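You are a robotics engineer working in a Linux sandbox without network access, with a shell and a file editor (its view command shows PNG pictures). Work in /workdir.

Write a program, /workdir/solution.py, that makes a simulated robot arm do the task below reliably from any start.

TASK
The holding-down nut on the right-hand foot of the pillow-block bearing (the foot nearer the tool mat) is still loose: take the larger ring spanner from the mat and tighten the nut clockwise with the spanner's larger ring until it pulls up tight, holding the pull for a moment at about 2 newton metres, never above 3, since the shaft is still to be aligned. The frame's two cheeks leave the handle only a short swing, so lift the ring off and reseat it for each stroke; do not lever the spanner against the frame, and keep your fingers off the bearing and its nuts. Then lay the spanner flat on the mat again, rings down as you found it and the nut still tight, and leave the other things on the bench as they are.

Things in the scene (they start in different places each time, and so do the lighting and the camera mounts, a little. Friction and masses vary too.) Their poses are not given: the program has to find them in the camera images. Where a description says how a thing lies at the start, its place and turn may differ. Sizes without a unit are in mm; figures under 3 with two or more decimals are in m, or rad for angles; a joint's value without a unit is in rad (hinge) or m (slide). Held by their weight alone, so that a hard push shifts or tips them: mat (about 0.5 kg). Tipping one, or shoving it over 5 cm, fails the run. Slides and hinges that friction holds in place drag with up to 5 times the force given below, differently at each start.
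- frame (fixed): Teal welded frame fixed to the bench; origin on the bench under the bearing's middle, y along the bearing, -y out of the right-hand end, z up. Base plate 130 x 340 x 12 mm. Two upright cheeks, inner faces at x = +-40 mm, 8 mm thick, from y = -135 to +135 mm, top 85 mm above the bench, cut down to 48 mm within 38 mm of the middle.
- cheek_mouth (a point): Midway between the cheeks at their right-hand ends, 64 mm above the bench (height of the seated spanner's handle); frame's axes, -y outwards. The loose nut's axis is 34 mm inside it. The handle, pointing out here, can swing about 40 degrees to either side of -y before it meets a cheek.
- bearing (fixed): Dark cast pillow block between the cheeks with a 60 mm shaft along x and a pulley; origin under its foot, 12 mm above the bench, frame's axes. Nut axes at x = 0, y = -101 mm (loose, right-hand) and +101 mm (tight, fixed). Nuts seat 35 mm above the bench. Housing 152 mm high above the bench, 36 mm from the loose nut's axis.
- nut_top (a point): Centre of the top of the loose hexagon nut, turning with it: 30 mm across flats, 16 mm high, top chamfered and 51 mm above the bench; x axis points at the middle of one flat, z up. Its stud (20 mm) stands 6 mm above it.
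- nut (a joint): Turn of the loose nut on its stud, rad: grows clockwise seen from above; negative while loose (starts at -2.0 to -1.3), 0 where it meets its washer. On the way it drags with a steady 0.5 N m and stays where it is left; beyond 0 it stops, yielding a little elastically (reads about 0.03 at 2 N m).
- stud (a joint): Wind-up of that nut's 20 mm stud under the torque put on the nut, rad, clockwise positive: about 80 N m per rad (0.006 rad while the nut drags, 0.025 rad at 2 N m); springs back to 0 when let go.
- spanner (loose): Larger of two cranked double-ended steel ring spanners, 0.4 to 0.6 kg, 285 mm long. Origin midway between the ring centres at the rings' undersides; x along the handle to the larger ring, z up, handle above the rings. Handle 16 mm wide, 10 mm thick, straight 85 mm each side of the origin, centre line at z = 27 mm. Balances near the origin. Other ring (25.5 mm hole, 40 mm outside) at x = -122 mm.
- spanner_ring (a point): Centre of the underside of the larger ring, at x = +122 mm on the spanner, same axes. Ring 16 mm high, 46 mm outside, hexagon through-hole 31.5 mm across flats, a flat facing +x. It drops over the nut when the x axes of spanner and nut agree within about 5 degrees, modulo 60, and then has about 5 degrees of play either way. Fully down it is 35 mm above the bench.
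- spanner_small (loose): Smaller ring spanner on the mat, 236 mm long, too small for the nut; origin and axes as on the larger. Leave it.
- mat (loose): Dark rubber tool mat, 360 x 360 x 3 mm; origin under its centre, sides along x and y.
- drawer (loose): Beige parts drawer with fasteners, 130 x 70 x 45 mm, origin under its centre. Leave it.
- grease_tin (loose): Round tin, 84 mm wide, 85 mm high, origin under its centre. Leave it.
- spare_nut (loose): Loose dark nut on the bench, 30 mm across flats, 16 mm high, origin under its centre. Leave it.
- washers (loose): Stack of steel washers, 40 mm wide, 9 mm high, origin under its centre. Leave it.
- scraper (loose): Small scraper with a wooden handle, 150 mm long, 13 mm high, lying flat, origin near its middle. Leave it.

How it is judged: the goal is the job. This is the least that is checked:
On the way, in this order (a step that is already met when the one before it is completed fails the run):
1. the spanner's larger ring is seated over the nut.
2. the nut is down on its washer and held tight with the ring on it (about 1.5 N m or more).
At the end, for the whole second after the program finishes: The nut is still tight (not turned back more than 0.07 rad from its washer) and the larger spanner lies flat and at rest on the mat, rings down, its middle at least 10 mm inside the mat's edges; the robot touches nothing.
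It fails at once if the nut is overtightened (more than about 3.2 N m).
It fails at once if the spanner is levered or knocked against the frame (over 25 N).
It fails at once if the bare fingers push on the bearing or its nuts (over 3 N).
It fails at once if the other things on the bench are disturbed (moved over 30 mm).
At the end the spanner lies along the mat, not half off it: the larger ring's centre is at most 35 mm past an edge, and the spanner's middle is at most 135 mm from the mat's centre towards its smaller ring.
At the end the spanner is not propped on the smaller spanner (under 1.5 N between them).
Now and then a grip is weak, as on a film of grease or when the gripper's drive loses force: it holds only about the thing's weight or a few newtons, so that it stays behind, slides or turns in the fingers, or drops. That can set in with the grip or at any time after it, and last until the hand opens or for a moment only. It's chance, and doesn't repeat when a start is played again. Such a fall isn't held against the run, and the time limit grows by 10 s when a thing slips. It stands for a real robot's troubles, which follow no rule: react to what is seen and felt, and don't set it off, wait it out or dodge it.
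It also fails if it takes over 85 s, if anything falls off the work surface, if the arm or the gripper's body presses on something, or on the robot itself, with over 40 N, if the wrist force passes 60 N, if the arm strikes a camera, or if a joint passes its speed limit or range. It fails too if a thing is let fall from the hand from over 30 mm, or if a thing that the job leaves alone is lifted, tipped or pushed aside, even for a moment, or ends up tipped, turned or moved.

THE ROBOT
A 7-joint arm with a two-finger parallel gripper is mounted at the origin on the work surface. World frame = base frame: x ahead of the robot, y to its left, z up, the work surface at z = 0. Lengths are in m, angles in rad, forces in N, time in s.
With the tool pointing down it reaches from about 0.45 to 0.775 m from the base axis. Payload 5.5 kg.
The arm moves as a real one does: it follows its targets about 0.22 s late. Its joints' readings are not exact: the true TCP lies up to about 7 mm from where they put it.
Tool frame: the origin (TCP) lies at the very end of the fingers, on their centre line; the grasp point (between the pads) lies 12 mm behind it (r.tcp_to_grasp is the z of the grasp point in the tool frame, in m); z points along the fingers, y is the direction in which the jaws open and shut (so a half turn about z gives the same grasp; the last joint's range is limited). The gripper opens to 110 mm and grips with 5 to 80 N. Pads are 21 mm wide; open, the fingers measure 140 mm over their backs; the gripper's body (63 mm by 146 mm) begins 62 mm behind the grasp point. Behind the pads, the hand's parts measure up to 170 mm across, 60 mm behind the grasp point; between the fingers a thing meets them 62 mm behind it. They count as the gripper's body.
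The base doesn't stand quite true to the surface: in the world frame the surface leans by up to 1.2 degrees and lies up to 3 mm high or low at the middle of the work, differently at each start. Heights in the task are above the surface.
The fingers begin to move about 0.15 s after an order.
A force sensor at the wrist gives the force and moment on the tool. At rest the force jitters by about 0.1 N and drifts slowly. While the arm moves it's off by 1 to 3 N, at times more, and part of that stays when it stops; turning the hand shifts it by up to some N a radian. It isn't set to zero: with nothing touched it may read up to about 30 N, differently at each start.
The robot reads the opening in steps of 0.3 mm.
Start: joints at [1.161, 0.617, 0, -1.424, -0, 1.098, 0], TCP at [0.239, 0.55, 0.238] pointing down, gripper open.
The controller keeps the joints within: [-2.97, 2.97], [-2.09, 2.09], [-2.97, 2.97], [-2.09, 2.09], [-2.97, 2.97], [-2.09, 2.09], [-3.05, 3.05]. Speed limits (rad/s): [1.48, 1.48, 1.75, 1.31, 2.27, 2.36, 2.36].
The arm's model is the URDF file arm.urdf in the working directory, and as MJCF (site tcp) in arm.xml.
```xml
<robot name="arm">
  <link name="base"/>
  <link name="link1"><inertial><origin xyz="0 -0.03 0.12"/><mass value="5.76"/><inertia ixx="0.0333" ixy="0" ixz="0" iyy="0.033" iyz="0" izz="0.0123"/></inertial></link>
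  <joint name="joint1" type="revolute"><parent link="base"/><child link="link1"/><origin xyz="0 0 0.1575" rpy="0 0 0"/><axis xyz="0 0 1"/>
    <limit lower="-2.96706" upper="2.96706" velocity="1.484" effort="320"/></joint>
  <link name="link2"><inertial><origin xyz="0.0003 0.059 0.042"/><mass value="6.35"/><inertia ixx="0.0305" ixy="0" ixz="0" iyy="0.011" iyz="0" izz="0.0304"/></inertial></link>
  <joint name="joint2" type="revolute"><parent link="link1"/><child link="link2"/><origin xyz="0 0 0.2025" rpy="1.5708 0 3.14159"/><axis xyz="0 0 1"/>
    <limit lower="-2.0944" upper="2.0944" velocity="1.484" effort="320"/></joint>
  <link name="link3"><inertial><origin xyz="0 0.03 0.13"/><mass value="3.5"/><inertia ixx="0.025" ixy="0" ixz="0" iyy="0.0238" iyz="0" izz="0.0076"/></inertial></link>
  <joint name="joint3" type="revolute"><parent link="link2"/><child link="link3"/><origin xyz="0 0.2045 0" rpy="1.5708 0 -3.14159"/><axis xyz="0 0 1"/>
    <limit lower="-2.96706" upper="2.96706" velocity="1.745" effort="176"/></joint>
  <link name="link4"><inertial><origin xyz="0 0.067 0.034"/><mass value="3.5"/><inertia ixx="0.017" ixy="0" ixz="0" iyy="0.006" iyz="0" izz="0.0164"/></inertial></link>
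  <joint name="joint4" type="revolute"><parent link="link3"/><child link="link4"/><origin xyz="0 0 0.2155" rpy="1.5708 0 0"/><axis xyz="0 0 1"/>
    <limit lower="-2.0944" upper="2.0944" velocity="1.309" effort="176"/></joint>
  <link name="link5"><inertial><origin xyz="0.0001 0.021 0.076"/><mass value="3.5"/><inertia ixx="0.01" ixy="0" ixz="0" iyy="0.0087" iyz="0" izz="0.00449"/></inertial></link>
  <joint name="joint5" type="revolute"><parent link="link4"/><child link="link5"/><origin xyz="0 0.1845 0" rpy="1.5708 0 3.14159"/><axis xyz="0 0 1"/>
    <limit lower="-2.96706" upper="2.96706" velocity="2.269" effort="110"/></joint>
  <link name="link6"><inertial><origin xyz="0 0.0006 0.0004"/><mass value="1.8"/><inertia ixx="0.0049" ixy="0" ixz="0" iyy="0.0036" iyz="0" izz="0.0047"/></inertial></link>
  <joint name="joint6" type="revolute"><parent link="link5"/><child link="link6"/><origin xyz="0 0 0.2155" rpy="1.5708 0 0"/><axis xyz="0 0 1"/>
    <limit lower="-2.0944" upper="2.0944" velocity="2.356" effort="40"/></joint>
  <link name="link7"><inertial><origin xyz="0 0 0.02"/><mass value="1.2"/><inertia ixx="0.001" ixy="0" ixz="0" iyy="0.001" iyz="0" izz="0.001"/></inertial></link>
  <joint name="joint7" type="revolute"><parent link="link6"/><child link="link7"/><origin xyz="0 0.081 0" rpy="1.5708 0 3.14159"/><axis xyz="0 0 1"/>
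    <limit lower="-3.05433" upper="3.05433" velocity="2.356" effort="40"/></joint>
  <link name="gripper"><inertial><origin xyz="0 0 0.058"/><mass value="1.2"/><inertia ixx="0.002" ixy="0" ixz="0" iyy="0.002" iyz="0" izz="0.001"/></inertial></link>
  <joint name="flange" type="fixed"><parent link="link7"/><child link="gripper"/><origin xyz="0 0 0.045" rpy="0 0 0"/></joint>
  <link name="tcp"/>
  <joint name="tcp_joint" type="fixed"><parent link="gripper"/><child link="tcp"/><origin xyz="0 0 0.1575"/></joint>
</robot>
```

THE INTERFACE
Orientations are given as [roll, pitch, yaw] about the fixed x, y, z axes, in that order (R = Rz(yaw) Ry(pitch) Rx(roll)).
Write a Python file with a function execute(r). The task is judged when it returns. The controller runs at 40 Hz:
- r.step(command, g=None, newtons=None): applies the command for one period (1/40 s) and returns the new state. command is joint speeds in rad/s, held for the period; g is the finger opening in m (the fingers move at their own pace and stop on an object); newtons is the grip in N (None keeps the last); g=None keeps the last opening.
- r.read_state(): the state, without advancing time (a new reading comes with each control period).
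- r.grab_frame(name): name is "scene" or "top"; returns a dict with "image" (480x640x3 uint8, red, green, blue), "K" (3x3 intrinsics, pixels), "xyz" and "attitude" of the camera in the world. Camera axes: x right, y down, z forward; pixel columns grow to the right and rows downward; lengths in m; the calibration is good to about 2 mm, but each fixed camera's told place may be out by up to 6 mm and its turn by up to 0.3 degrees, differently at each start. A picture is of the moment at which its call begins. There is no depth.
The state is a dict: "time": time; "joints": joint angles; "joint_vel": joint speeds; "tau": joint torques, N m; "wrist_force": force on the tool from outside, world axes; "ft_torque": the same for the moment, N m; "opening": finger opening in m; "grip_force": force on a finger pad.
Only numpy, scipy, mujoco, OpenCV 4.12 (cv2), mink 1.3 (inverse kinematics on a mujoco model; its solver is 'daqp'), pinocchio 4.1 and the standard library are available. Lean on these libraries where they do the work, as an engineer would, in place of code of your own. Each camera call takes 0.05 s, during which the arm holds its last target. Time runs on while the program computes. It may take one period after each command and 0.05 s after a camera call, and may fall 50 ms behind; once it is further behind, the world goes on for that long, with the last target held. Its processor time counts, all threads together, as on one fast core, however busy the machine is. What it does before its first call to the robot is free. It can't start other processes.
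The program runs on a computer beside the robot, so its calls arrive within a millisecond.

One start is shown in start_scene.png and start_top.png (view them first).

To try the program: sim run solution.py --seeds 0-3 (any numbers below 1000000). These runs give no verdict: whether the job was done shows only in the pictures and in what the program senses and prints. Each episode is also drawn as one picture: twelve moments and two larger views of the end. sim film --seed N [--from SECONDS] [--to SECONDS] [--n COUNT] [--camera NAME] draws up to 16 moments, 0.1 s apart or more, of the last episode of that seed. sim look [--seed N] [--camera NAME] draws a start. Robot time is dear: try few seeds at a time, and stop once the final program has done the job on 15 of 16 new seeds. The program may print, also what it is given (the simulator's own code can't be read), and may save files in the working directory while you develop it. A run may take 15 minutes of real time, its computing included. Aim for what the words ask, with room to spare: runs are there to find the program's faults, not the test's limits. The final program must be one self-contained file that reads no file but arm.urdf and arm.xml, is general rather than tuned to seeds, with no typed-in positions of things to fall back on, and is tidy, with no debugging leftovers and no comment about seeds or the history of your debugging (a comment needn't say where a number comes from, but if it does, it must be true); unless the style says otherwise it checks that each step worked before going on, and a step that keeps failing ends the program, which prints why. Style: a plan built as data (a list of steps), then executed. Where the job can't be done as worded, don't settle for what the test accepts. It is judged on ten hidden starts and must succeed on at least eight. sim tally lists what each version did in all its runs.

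```bash
cd /workdir; ls -la; cat arm.xml; sim --help; nproc
```

View /workdir/start_scene.png

View /workdir/start_top.png

```text
total 800
drwxr-xr-x  3 agent agent   4096 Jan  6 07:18 .
drwxr-xr-x 23 root  root    4096 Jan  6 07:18 ..
-rw-r--r--  1 agent agent   3287 Jan  1  1970 arm.urdf
-rw-r--r--  1 agent agent   2241 Jan  1  1970 arm.xml
drwxr-xr-x  2 agent agent   4096 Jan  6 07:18 pics
-rw-r--r--  1 agent agent 410326 Jan  1  1970 start_scene.png
-rw-r--r--  1 agent agent 384137 Jan  1  1970 start_top.png
<mujoco model="arm">
  <compiler angle="radian" eulerseq="XYZ"/>
  <worldbody>
    <body name="link1" pos="0 0 0.1575" euler="0 0 0">
      <joint name="joint1" axis="0 0 1" range="-2.96706 2.96706" armature="6.61"/>
      <inertial pos="0 -0.03 0.12" mass="5.76" fullinertia="0.0333 0.033 0.0123 0 0 0"/>
      <body name="link2" pos="0 0 0.2025" euler="1.5708 0 3.14159">
        <joint name="joint2" axis="0 0 1" range="-2.0944 2.0944" armature="6.61"/>
        <inertial pos="0.0003 0.059 0.042" mass="6.35" fullinertia="0.0305 0.011 0.0304 0 0 0"/>
        <body name="link3" pos="0 0.2045 0" euler="1.5708 0 -3.14159">
          <joint name="joint3" axis="0 0 1" range="-2.96706 2.96706" armature="3.13"/>
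          <inertial pos="0 0.03 0.13" mass="3.5" fullinertia="0.025 0.0238 0.0076 0 0 0"/>
          <body name="link4" pos="0 0 0.2155" euler="1.5708 0 0">
            <joint name="joint4" axis="0 0 1" range="-2.0944 2.0944" armature="3.13"/>
            <inertial pos="0 0.067 0.034" mass="3.5" fullinertia="0.017 0.006 0.0164 0 0 0"/>
            <body name="link5" pos="0 0.1845 0" euler="1.5708 0 3.14159">
              <joint name="joint5" axis="0 0 1" range="-2.96706 2.96706" armature="1.76"/>
              <inertial pos="0.0001 0.021 0.076" mass="3.5" fullinertia="0.01 0.0087 0.00449 0 0 0"/>
              <body name="link6" pos="0 0 0.2155" euler="1.5708 0 0">
                <joint name="joint6" axis="0 0 1" range="-2.0944 2.0944" armature="0.514"/>
                <inertial pos="0 0.0006 0.0004" mass="1.8" fullinertia="0.0049 0.0036 0.0047 0 0 0"/>
                <body name="link7" pos="0 0.081 0" euler="1.5708 0 3.14159">
                  <joint name="joint7" axis="0 0 1" range="-3.05433 3.05433" armature="0.504"/>
                  <inertial pos="0 0 0.02" mass="1.2" fullinertia="0.001 0.001 0.001 0 0 0"/>
                  <body name="gripper" pos="0 0 0.045" euler="0 0 0">
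                    <inertial pos="0 0 0.058" mass="1.2" diaginertia="0.002 0.002 0.001"/>
                    <site name="tcp" pos="0 0 0.1575"/>
                  </body>
                </body>
              </body>
            </body>
          </body>
        </body>
      </body>
    </body>
  </worldbody>
</mujoco>usage: sim [-h] {run,look,film,tally} ...

positional arguments:
  {run,look,film,tally}

options:
  -h, --help            show this help message and exit
4
```

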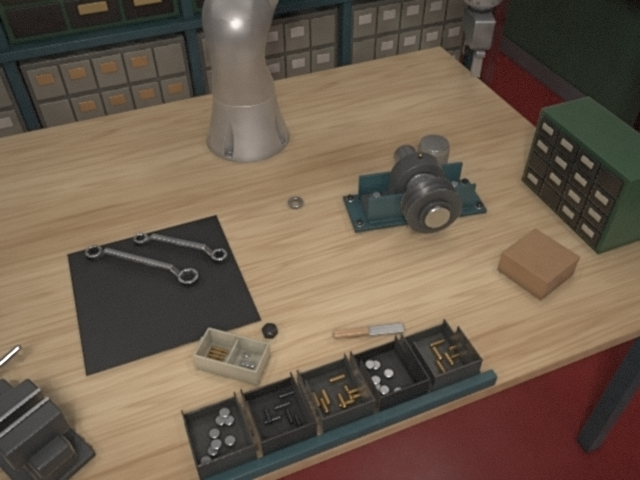

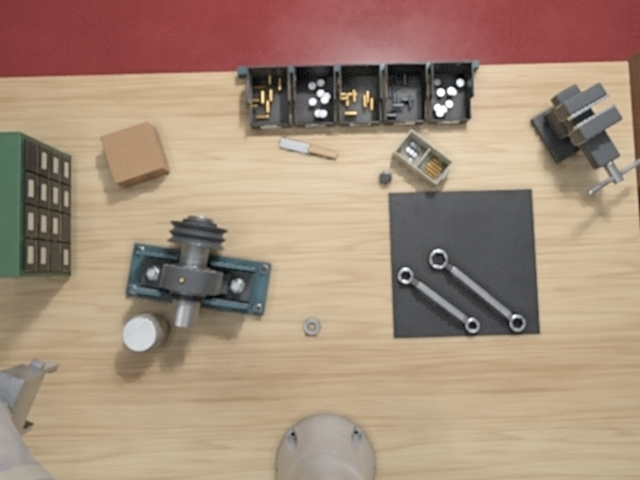

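```bash
cd /workdir; for c in run look film tally; do sim $c --help; done; ls pics; python3 -c "import cv2,mink,mujoco;print(mujoco.__version__)"; python3 -c "import matplotlib; print('mpl')"; sim tally
```

```bash
cd /workdir; time sim look --seed 1 --camera top; sim look --seed 2; ls pics
```

```text
usage: sim run [-h] [--seeds SEEDS] [--film] program

positional arguments:
  program

options:
  -h, --help     show this help message and exit
  --seeds SEEDS
  --film
usage: sim look [-h] [--seed SEED] [--camera CAMERA]

options:
  -h, --help       show this help message and exit
  --seed SEED
  --camera CAMERA
usage: sim film [-h] [--seed SEED] [--from START] [--to STOP] [--n N]
                [--camera CAMERA]

options:
  -h, --help       show this help message and exit
  --seed SEED
  --from START
  --to STOP
  --n N
  --camera CAMERA
usage: sim tally [-h] [program]

positional arguments:
  program

options:
  -h, --help  show this help message and exit
3.10.0
no runs yet
Traceback (most recent call last):
  File "<string>", line 1, in <module>
    import matplotlib; print('mpl')
    ^^^^^^^^^^^^^^^^^
ModuleNotFoundError: No module named 'matplotlib'
```

```text
picture: /workdir/pics/look_1.png
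picture: /workdir/pics/look_2.png
look_1.png
look_2.png

real	0m5.411s
user	0m0.060s
sys	0m0.012s
```

View /workdir/pics/look_1.png

View /workdir/pics/look_2.png

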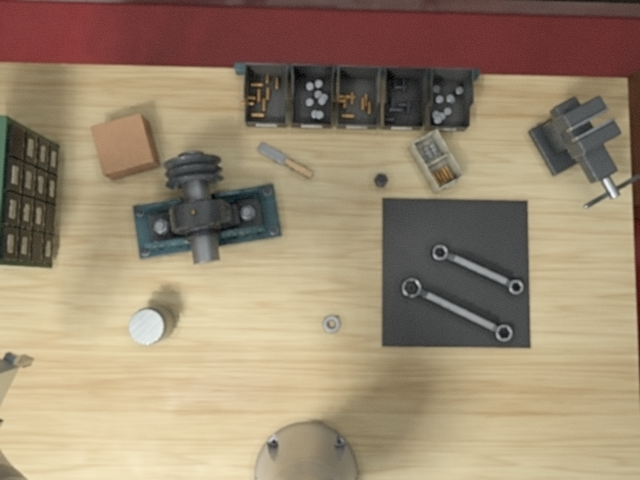

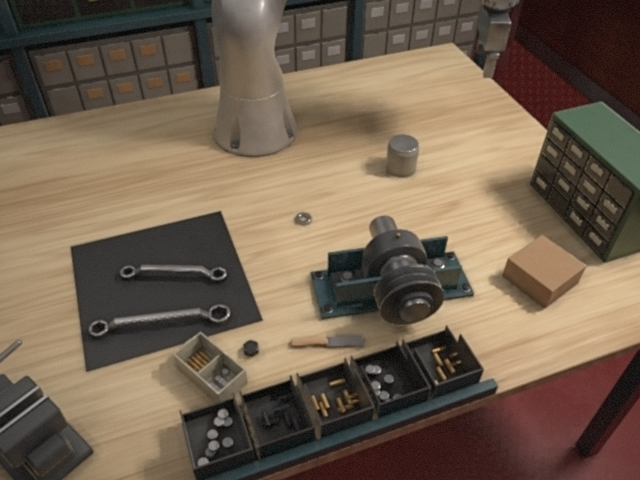

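```bash
cd /workdir; mkdir -p data; cat > probe.py <<'E'
import numpy as np, pickle, os, time
def execute(r):
    s=r.read_state()
    out={'s':s}
    for n in ('top','scene'):
        out[n]=[r.grab_frame(n) for _ in range(4)]
    print({k:np.round(v,3) for k,v in s.items()}, r.tcp_to_grasp)
    for n in ('top','scene'): print(n,out[n][0]['K'].ravel().round(1) if hasattr(out[n][0]['K'],'ravel') else out[n][0]['K'],np.round(out[n][0]['xyz'],4),np.round(out[n][0]['attitude'],4))
    print([a for a in dir(r) if not a.startswith('_')])
    pickle.dump(out,open('data/p_%d.pkl'%(time.time_ns()),'wb'))
E
time sim run probe.py --seeds 0-7; ls data pics
```

```text
seed 0: ran (1.7 s)
  peaks (forces smoothed over 0.04 s; joint_speed as a share of its limit): {'wrist_N': 0.03, 'joint_speed': 0.0}
  printed:
    {'time': np.float64(0.0), 'joints': array([ 1.161,  0.617,  0.   , -1.424, -0.   ,  1.098,  0.   ]), 'joint_vel': array([-0.002, -0.001, -0.001, -0.   ,  0.001,  0.002,  0.   ]), 'tau': array([-3.7600e-01, -6.0489e+01, -5.7500e-01,  2.4715e+01, -6.5200e-01,
           -4.0000e-03,  6.7000e-02]), 'wrist_force': array([  6.875,  13.442, -22.53 ]), 'ft_torque': array([ 0.586, -0.066,  0.138]), 'grip_force': np.float64(0.0), 'opening': np.float64(0.11)} -0.0125
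    top [514.5   0.  323.8   0.  514.5 239.    0.    0.    1. ] [ 0.4404 -0.0338  1.2577] [-3.0583  0.0117 -1.5597]
    scene [608.    0.  320.4   0.  608.  239.4   0.    0.    1. ] [ 1.4416 -0.3833  1.0347] [-2.3508 -0.0161  1.2091]
    ['Unreachable', 'grab_frame', 'read_state', 'step', 'tcp_to_grasp']
seed 1: ran (1.7 s)
  peaks (forces smoothed over 0.04 s; joint_speed as a share of its limit): {'wrist_N': 0.04, 'joint_speed': 0.0}
  printed:
    {'time': np.float64(0.0), 'joints': array([ 1.161,  0.617,  0.   , -1.424,  0.   ,  1.098, -0.   ]), 'joint_vel': array([-0.001, -0.   ,  0.002,  0.001,  0.001,  0.002,  0.001]), 'tau': array([-9.6900e-01, -5.9803e+01, -8.2200e-01,  2.5078e+01, -6.2300e-01,
           -3.6000e-02,  6.6000e-02]), 'wrist_force': array([  2.065, -12.652,  -5.805]), 'ft_torque': array([ 0.01 , -0.08 ,  0.164]), 'grip_force': np.float64(0.0), 'opening': np.float64(0.11)} -0.0125
    top [514.5   0.  323.8   0.  514.5 239.    0.    0.    1. ] [0.4598 0.0022 1.2384] [-3.0719 -0.0253 -1.5561]
    scene [608.    0.  320.4   0.  608.  239.4   0.    0.    1. ] [ 1.4424 -0.3499  1.0223] [-2.3711  0.0202  1.1984]
    ['Unreachable', 'grab_frame', 'read_state', 'step', 'tcp_to_grasp']
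seed 2: ran (1.7 s)
  peaks (forces smoothed over 0.04 s; joint_speed as a share of its limit): {'wrist_N': 0.04, 'joint_speed': 0.0}
  printed:
    {'time': np.float64(0.0), 'joints': array([ 1.161,  0.617,  0.   , -1.424, -0.   ,  1.098,  0.   ]), 'joint_vel': array([ 0.001,  0.001,  0.001, -0.001,  0.001,  0.   ,  0.   ]), 'tau': array([-2.2800e-01, -6.0622e+01, -5.7900e-01,  2.4648e+01, -6.2300e-01,
            1.5000e-02, -1.2000e-02]), 'wrist_force': array([ -0.512,  -4.955, -19.291]), 'ft_torque': array([-0.101, -0.258,  0.068]), 'grip_force': np.float64(0.0), 'opening': np.float64(0.11)} -0.0125
    top [514.5   0.  323.8   0.  514.5 239.    0.    0.    1. ] [ 0.4328 -0.045   1.237 ] [-3.0582  0.0437 -1.5683]
    scene [608.    0.  320.4   0.  608.  239.4   0.    0.    1. ] [ 1.4101 -0.3598  1.0287] [-2.3611 -0.0275  1.2087]
    ['Unreachable', 'grab_frame', 'read_state', 'step', 'tcp_to_grasp']
seed 3: ran (1.7 s)
  peaks (forces smoothed over 0.04 s; joint_speed as a share of its limit): {'wrist_N': 0.03, 'joint_speed': 0.0}
  printed:
    {'time': np.float64(0.0), 'joints': array([ 1.161,  0.617, -0.   , -1.424,  0.   ,  1.098,  0.   ]), 'joint_vel': array([ 0.   ,  0.001, -0.   , -0.001, -0.   , -0.001,  0.   ]), 'tau': array([ 9.4100e-01, -6.0552e+01, -5.0000e-03,  2.4593e+01, -5.7000e-01,
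            5.4000e-02,  8.1000e-02]), 'wrist_force': array([ 6.295, -0.12 ,  0.403]), 'ft_torque': array([-0.006, -0.082,  0.037]), 'grip_force': np.float64(0.0), 'opening': np.float64(0.11)} -0.0125
    top [514.5   0.  323.8   0.  514.5 239.    0.    0.    1. ] [ 0.4408 -0.0386  1.267 ] [-3.0772  0.0105 -1.5557]
    scene [608.    0.  320.4   0.  608.  239.4   0.    0.    1. ] [ 1.4101 -0.3517  1.0449] [-2.3766 -0.0088  1.2222]
    ['Unreachable', 'grab_frame', 'read_state', 'step', 'tcp_to_grasp']
seed 4: ran (1.7 s)
  peaks (forces smoothed over 0.04 s; joint_speed as a share of its limit): {'wrist_N': 0.04, 'joint_speed': 0.0}
  printed:
    {'time': np.float64(0.0), 'joints': array([ 1.161,  0.617,  0.   , -1.424,  0.   ,  1.098, -0.   ]), 'joint_vel': array([-0.   , -0.001, -0.001,  0.   ,  0.001, -0.   , -0.   ]), 'tau': array([-6.3200e-01, -5.9922e+01, -7.6000e-01,  2.5011e+01, -6.8600e-01,
            3.6000e-02, -2.9000e-02]), 'wrist_force': array([-15.56 ,  -1.215,  -4.756]), 'ft_torque': array([-0.084,  0.454,  0.193]), 'grip_force': np.float64(0.0), 'opening': np.float64(0.11)} -0.0125
    top [514.5   0.  323.8   0.  514.5 239.    0.    0.    1. ] [ 0.4708 -0.0239  1.2647] [-3.0710e+00 -1.3000e-03 -1.5981e+00]
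    scene [608.    0.  320.4   0.  608.  239.4   0.    0.    1. ] [ 1.4663 -0.3515  1.0193] [-2.3147 -0.0052  1.2437]
    ['Unreachable', 'grab_frame', 'read_state', 'step', 'tcp_to_grasp']
seed 5: ran (1.7 s)
  peaks (forces smoothed over 0.04 s; joint_speed as a share of its limit): {'wrist_N': 0.02, 'joint_speed': 0.0}
  printed:
    {'time': np.float64(0.0), 'joints': array([ 1.161,  0.617,  0.   , -1.424,  0.   ,  1.098, -0.   ]), 'joint_vel': array([-0.001, -0.001,  0.   ,  0.   ,  0.001, -0.002, -0.001]), 'tau': array([-4.6700e-01, -6.0745e+01, -6.4600e-01,  2.4524e+01, -6.8600e-01,
            2.0000e-03,  9.7000e-02]), 'wrist_force': array([  3.171, -15.845,  -3.064]), 'ft_torque': array([-0.997, -0.07 , -0.659]), 'grip_force': np.float64(0.0), 'opening': np.float64(0.11)} -0.0125
    top [514.5   0.  323.8   0.  514.5 239.    0.    0.    1. ] [ 0.4436 -0.0419  1.2674] [-3.068   0.0114 -1.5777]
    scene [608.    0.  320.4   0.  608.  239.4   0.    0.    1. ] [ 1.4538 -0.3683  1.0258] [-2.3452 -0.0132  1.2243]
    ['Unreachable', 'grab_frame', 'read_state', 'step', 'tcp_to_grasp']
seed 6: ran (1.7 s)
  peaks (forces smoothed over 0.04 s; joint_speed as a share of its limit): {'wrist_N': 0.04, 'joint_speed': 0.0}
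  printed:
    {'time': np.float64(0.0), 'joints': array([ 1.161,  0.617,  0.   , -1.424, -0.   ,  1.098, -0.   ]), 'joint_vel': array([-0.   , -0.001, -0.   ,  0.001,  0.   , -0.   ,  0.   ]), 'tau': array([-8.7200e-01, -5.9985e+01, -8.4600e-01,  2.4926e+01, -7.4600e-01,
           -4.0000e-03,  1.5000e-02]), 'wrist_force': array([-7.111, 17.816,  2.002]), 'ft_torque': array([ 0.587,  0.242, -0.072]), 'grip_force': np.float64(0.0), 'opening': np.float64(0.11)} -0.0125
    top [514.5   0.  323.8   0.  514.5 239.    0.    0.    1. ] [ 0.4526 -0.0195  1.239 ] [-3.0552 -0.0089 -1.5522]
    scene [608.    0.  320.4   0.  608.  239.4   0.    0.    1. ] [ 1.458  -0.3474  1.0297] [-2.3448 -0.0105  1.2418]
    ['Unreachable', 'grab_frame', 'read_state', 'step', 'tcp_to_grasp']
seed 7: ran (1.7 s)
  peaks (forces smoothed over 0.04 s; joint_speed as a share of its limit): {'wrist_N': 0.02, 'joint_speed': 0.0}
  printed:
    {'time': np.float64(0.0), 'joints': array([ 1.161,  0.617,  0.   , -1.424,  0.   ,  1.098, -0.   ]), 'joint_vel': array([ 0.   ,  0.   ,  0.001, -0.001,  0.001,  0.001, -0.001]), 'tau': array([ 1.8900e-01, -6.0821e+01, -4.9700e-01,  2.4658e+01, -6.4900e-01,
           -5.3000e-02,  7.3000e-02]), 'wrist_force': array([  3.73 , -12.526,   1.414]), 'ft_torque': array([-0.311, -0.089,  0.004]), 'grip_force': np.float64(0.0), 'opening': np.float64(0.11)} -0.0125
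    top [514.5   0.  323.8   0.  514.5 239.    0.    0.    1. ] [ 0.4125 -0.0402  1.2455] [-3.0323  0.0292 -1.5408]
    scene [608.    0.  320.4   0.  608.  239.4   0.    0.    1. ] [ 1.4069 -0.3818  1.0154] [-2.3653e+00  1.4000e-03  1.1765e+00]
    ['Unreachable', 'grab_frame', 'read_state', 'step', 'tcp_to_grasp']
8 run
data:
p_1799219992388492107.pkl
p_1799219993414223407.pkl
p_1799219994391709230.pkl
p_1799219994945977790.pkl
p_1799220001183006660.pkl
p_1799220001484847694.pkl
p_1799220003589922022.pkl
p_1799220003597080692.pkl

pics:
look_1.png
look_2.png

real	0m19.658s
user	0m0.038s
sys	0m0.004s
```

```bash
cd /workdir; cat > view.py <<'E'
import pickle,glob,numpy as np,cv2
from scipy.spatial.transform import Rotation as Ro
D=[pickle.load(open(f,'rb')) for f in sorted(glob.glob('data/p_*.pkl'))]
def rect(fr,img,x0,x1,y0,y1,z,res):
    R=Ro.from_euler('xyz',fr['attitude']).as_matrix();K=np.array(fr['K'])
    X,Y=np.meshgrid(np.arange(x1,x0,-res),np.arange(y1,y0,-res),indexing='ij')
    P=(np.stack([X,Y,0*X+z],-1)-fr['xyz'])@R@K.T
    return cv2.remap(img,(P[...,0]/P[...,2]).astype('f4'),(P[...,1]/P[...,2]).astype('f4'),cv2.INTER_CUBIC)
if __name__=='__main__':
  T=[]
  for d in D:
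    im=np.mean([f['image'] for f in d['top']],0).astype('f4')
    print(np.round(d['top'][0]['xyz'],3),np.std([f['image'] for f in d['top']],0).mean())
    T.append(rect(d['top'][0],im,.3,.85,-.65,.55,.03,.0015))
  M=np.vstack([np.hstack(T[i:i+2]) for i in range(0,8,2)])
  cv2.imwrite('pics/a.png',np.clip(M,0,255).astype('u1')[...,::-1])
E
python3 view.py
```

View /workdir/pics/a.png

```text
[0.46  0.002 1.238] 1.3324191168023476
[ 0.433 -0.045  1.237] 1.4179923562950887
[ 0.44  -0.034  1.258] 1.4093843629369915
[ 0.441 -0.039  1.267] 1.2744807437120504
[ 0.471 -0.024  1.265] 1.3423525653193347
[ 0.444 -0.042  1.267] 1.3212807674003544
[ 0.453 -0.02   1.239] 1.365914732280891
[ 0.412 -0.04   1.246] 1.2448118231746155
```

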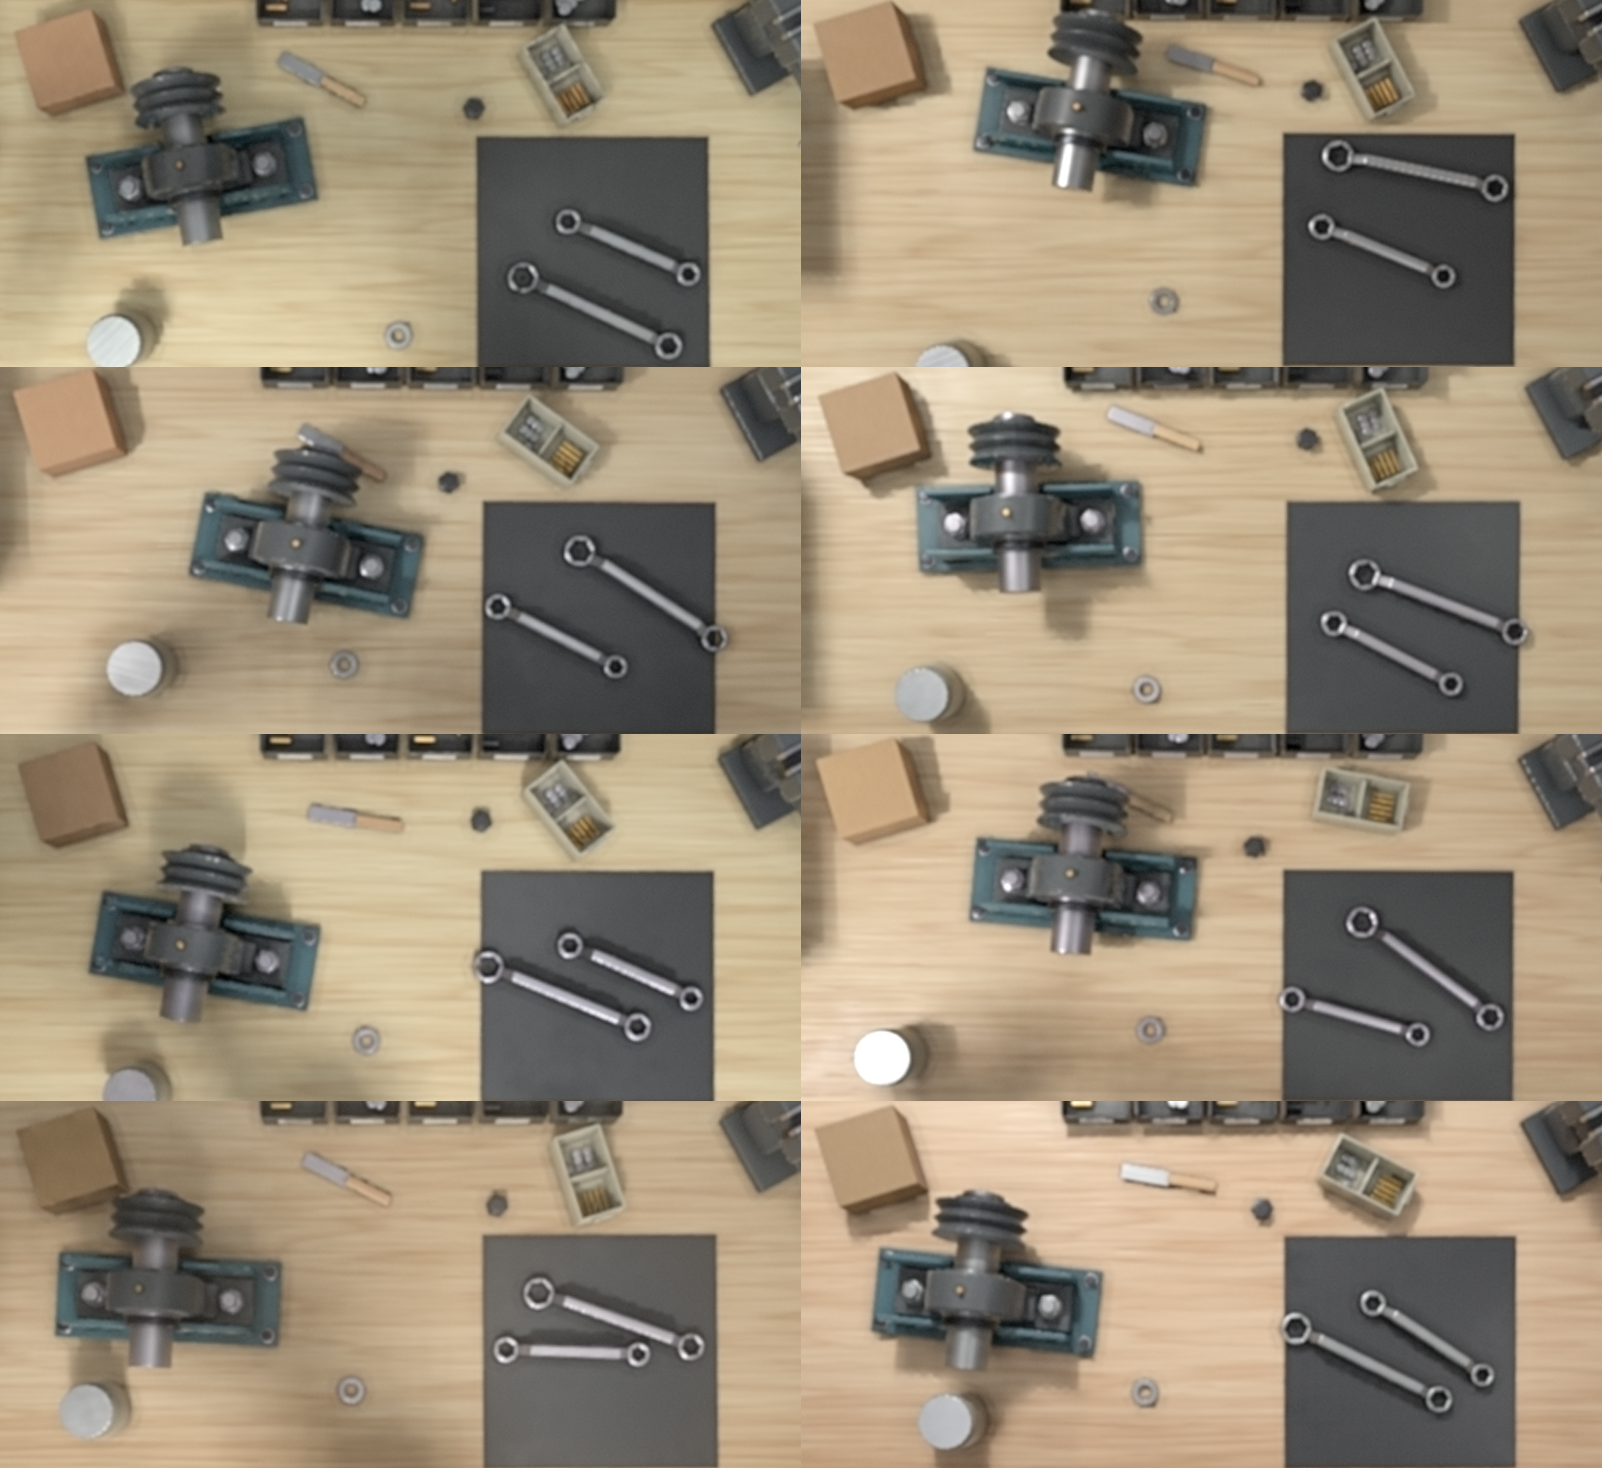

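```bash
cd /workdir; cat > v2.py <<'E'
from view import *
pts=[(263,162),(1154-801,133),(371,566-367),(1093-801,519-367),(268,961-734),(1150-801,893-734),(232,1301-1101),(1049-801,1306-1101)]
T=[];S=[]
for d,(u,v) in zip(D,pts):
    x,y=.85-v*.0015,.55-u*.0015
    c=np.array(d['top'][0]['xyz']); p=np.array([x,y,.03]); p=c+(p-c)*(c[2]-.051)/(c[2]-.03); x,y=p[:2]
    im=np.mean([f['image'] for f in d['top']],0).astype('f4')
    T.append(rect(d['top'][0],im,x-.05,x+.05,y-.05,y+.05,.051,.00025)[:400,:400])
    im=np.mean([f['image'] for f in d['scene']],0).astype('f4')
    S.append(rect(d['scene'][0],im,x-.1,x+.1,y-.1,y+.1,.051,.0005)[:400,:400])
M=np.vstack([np.hstack(T[:4]),np.hstack(T[4:]),np.hstack(S[:4]),np.hstack(S[4:])])
cv2.imwrite('pics/a.png',np.clip(M*1.3,0,255).astype('u1')[...,::-1])
E
python3 v2.py
```

View /workdir/pics/a.png

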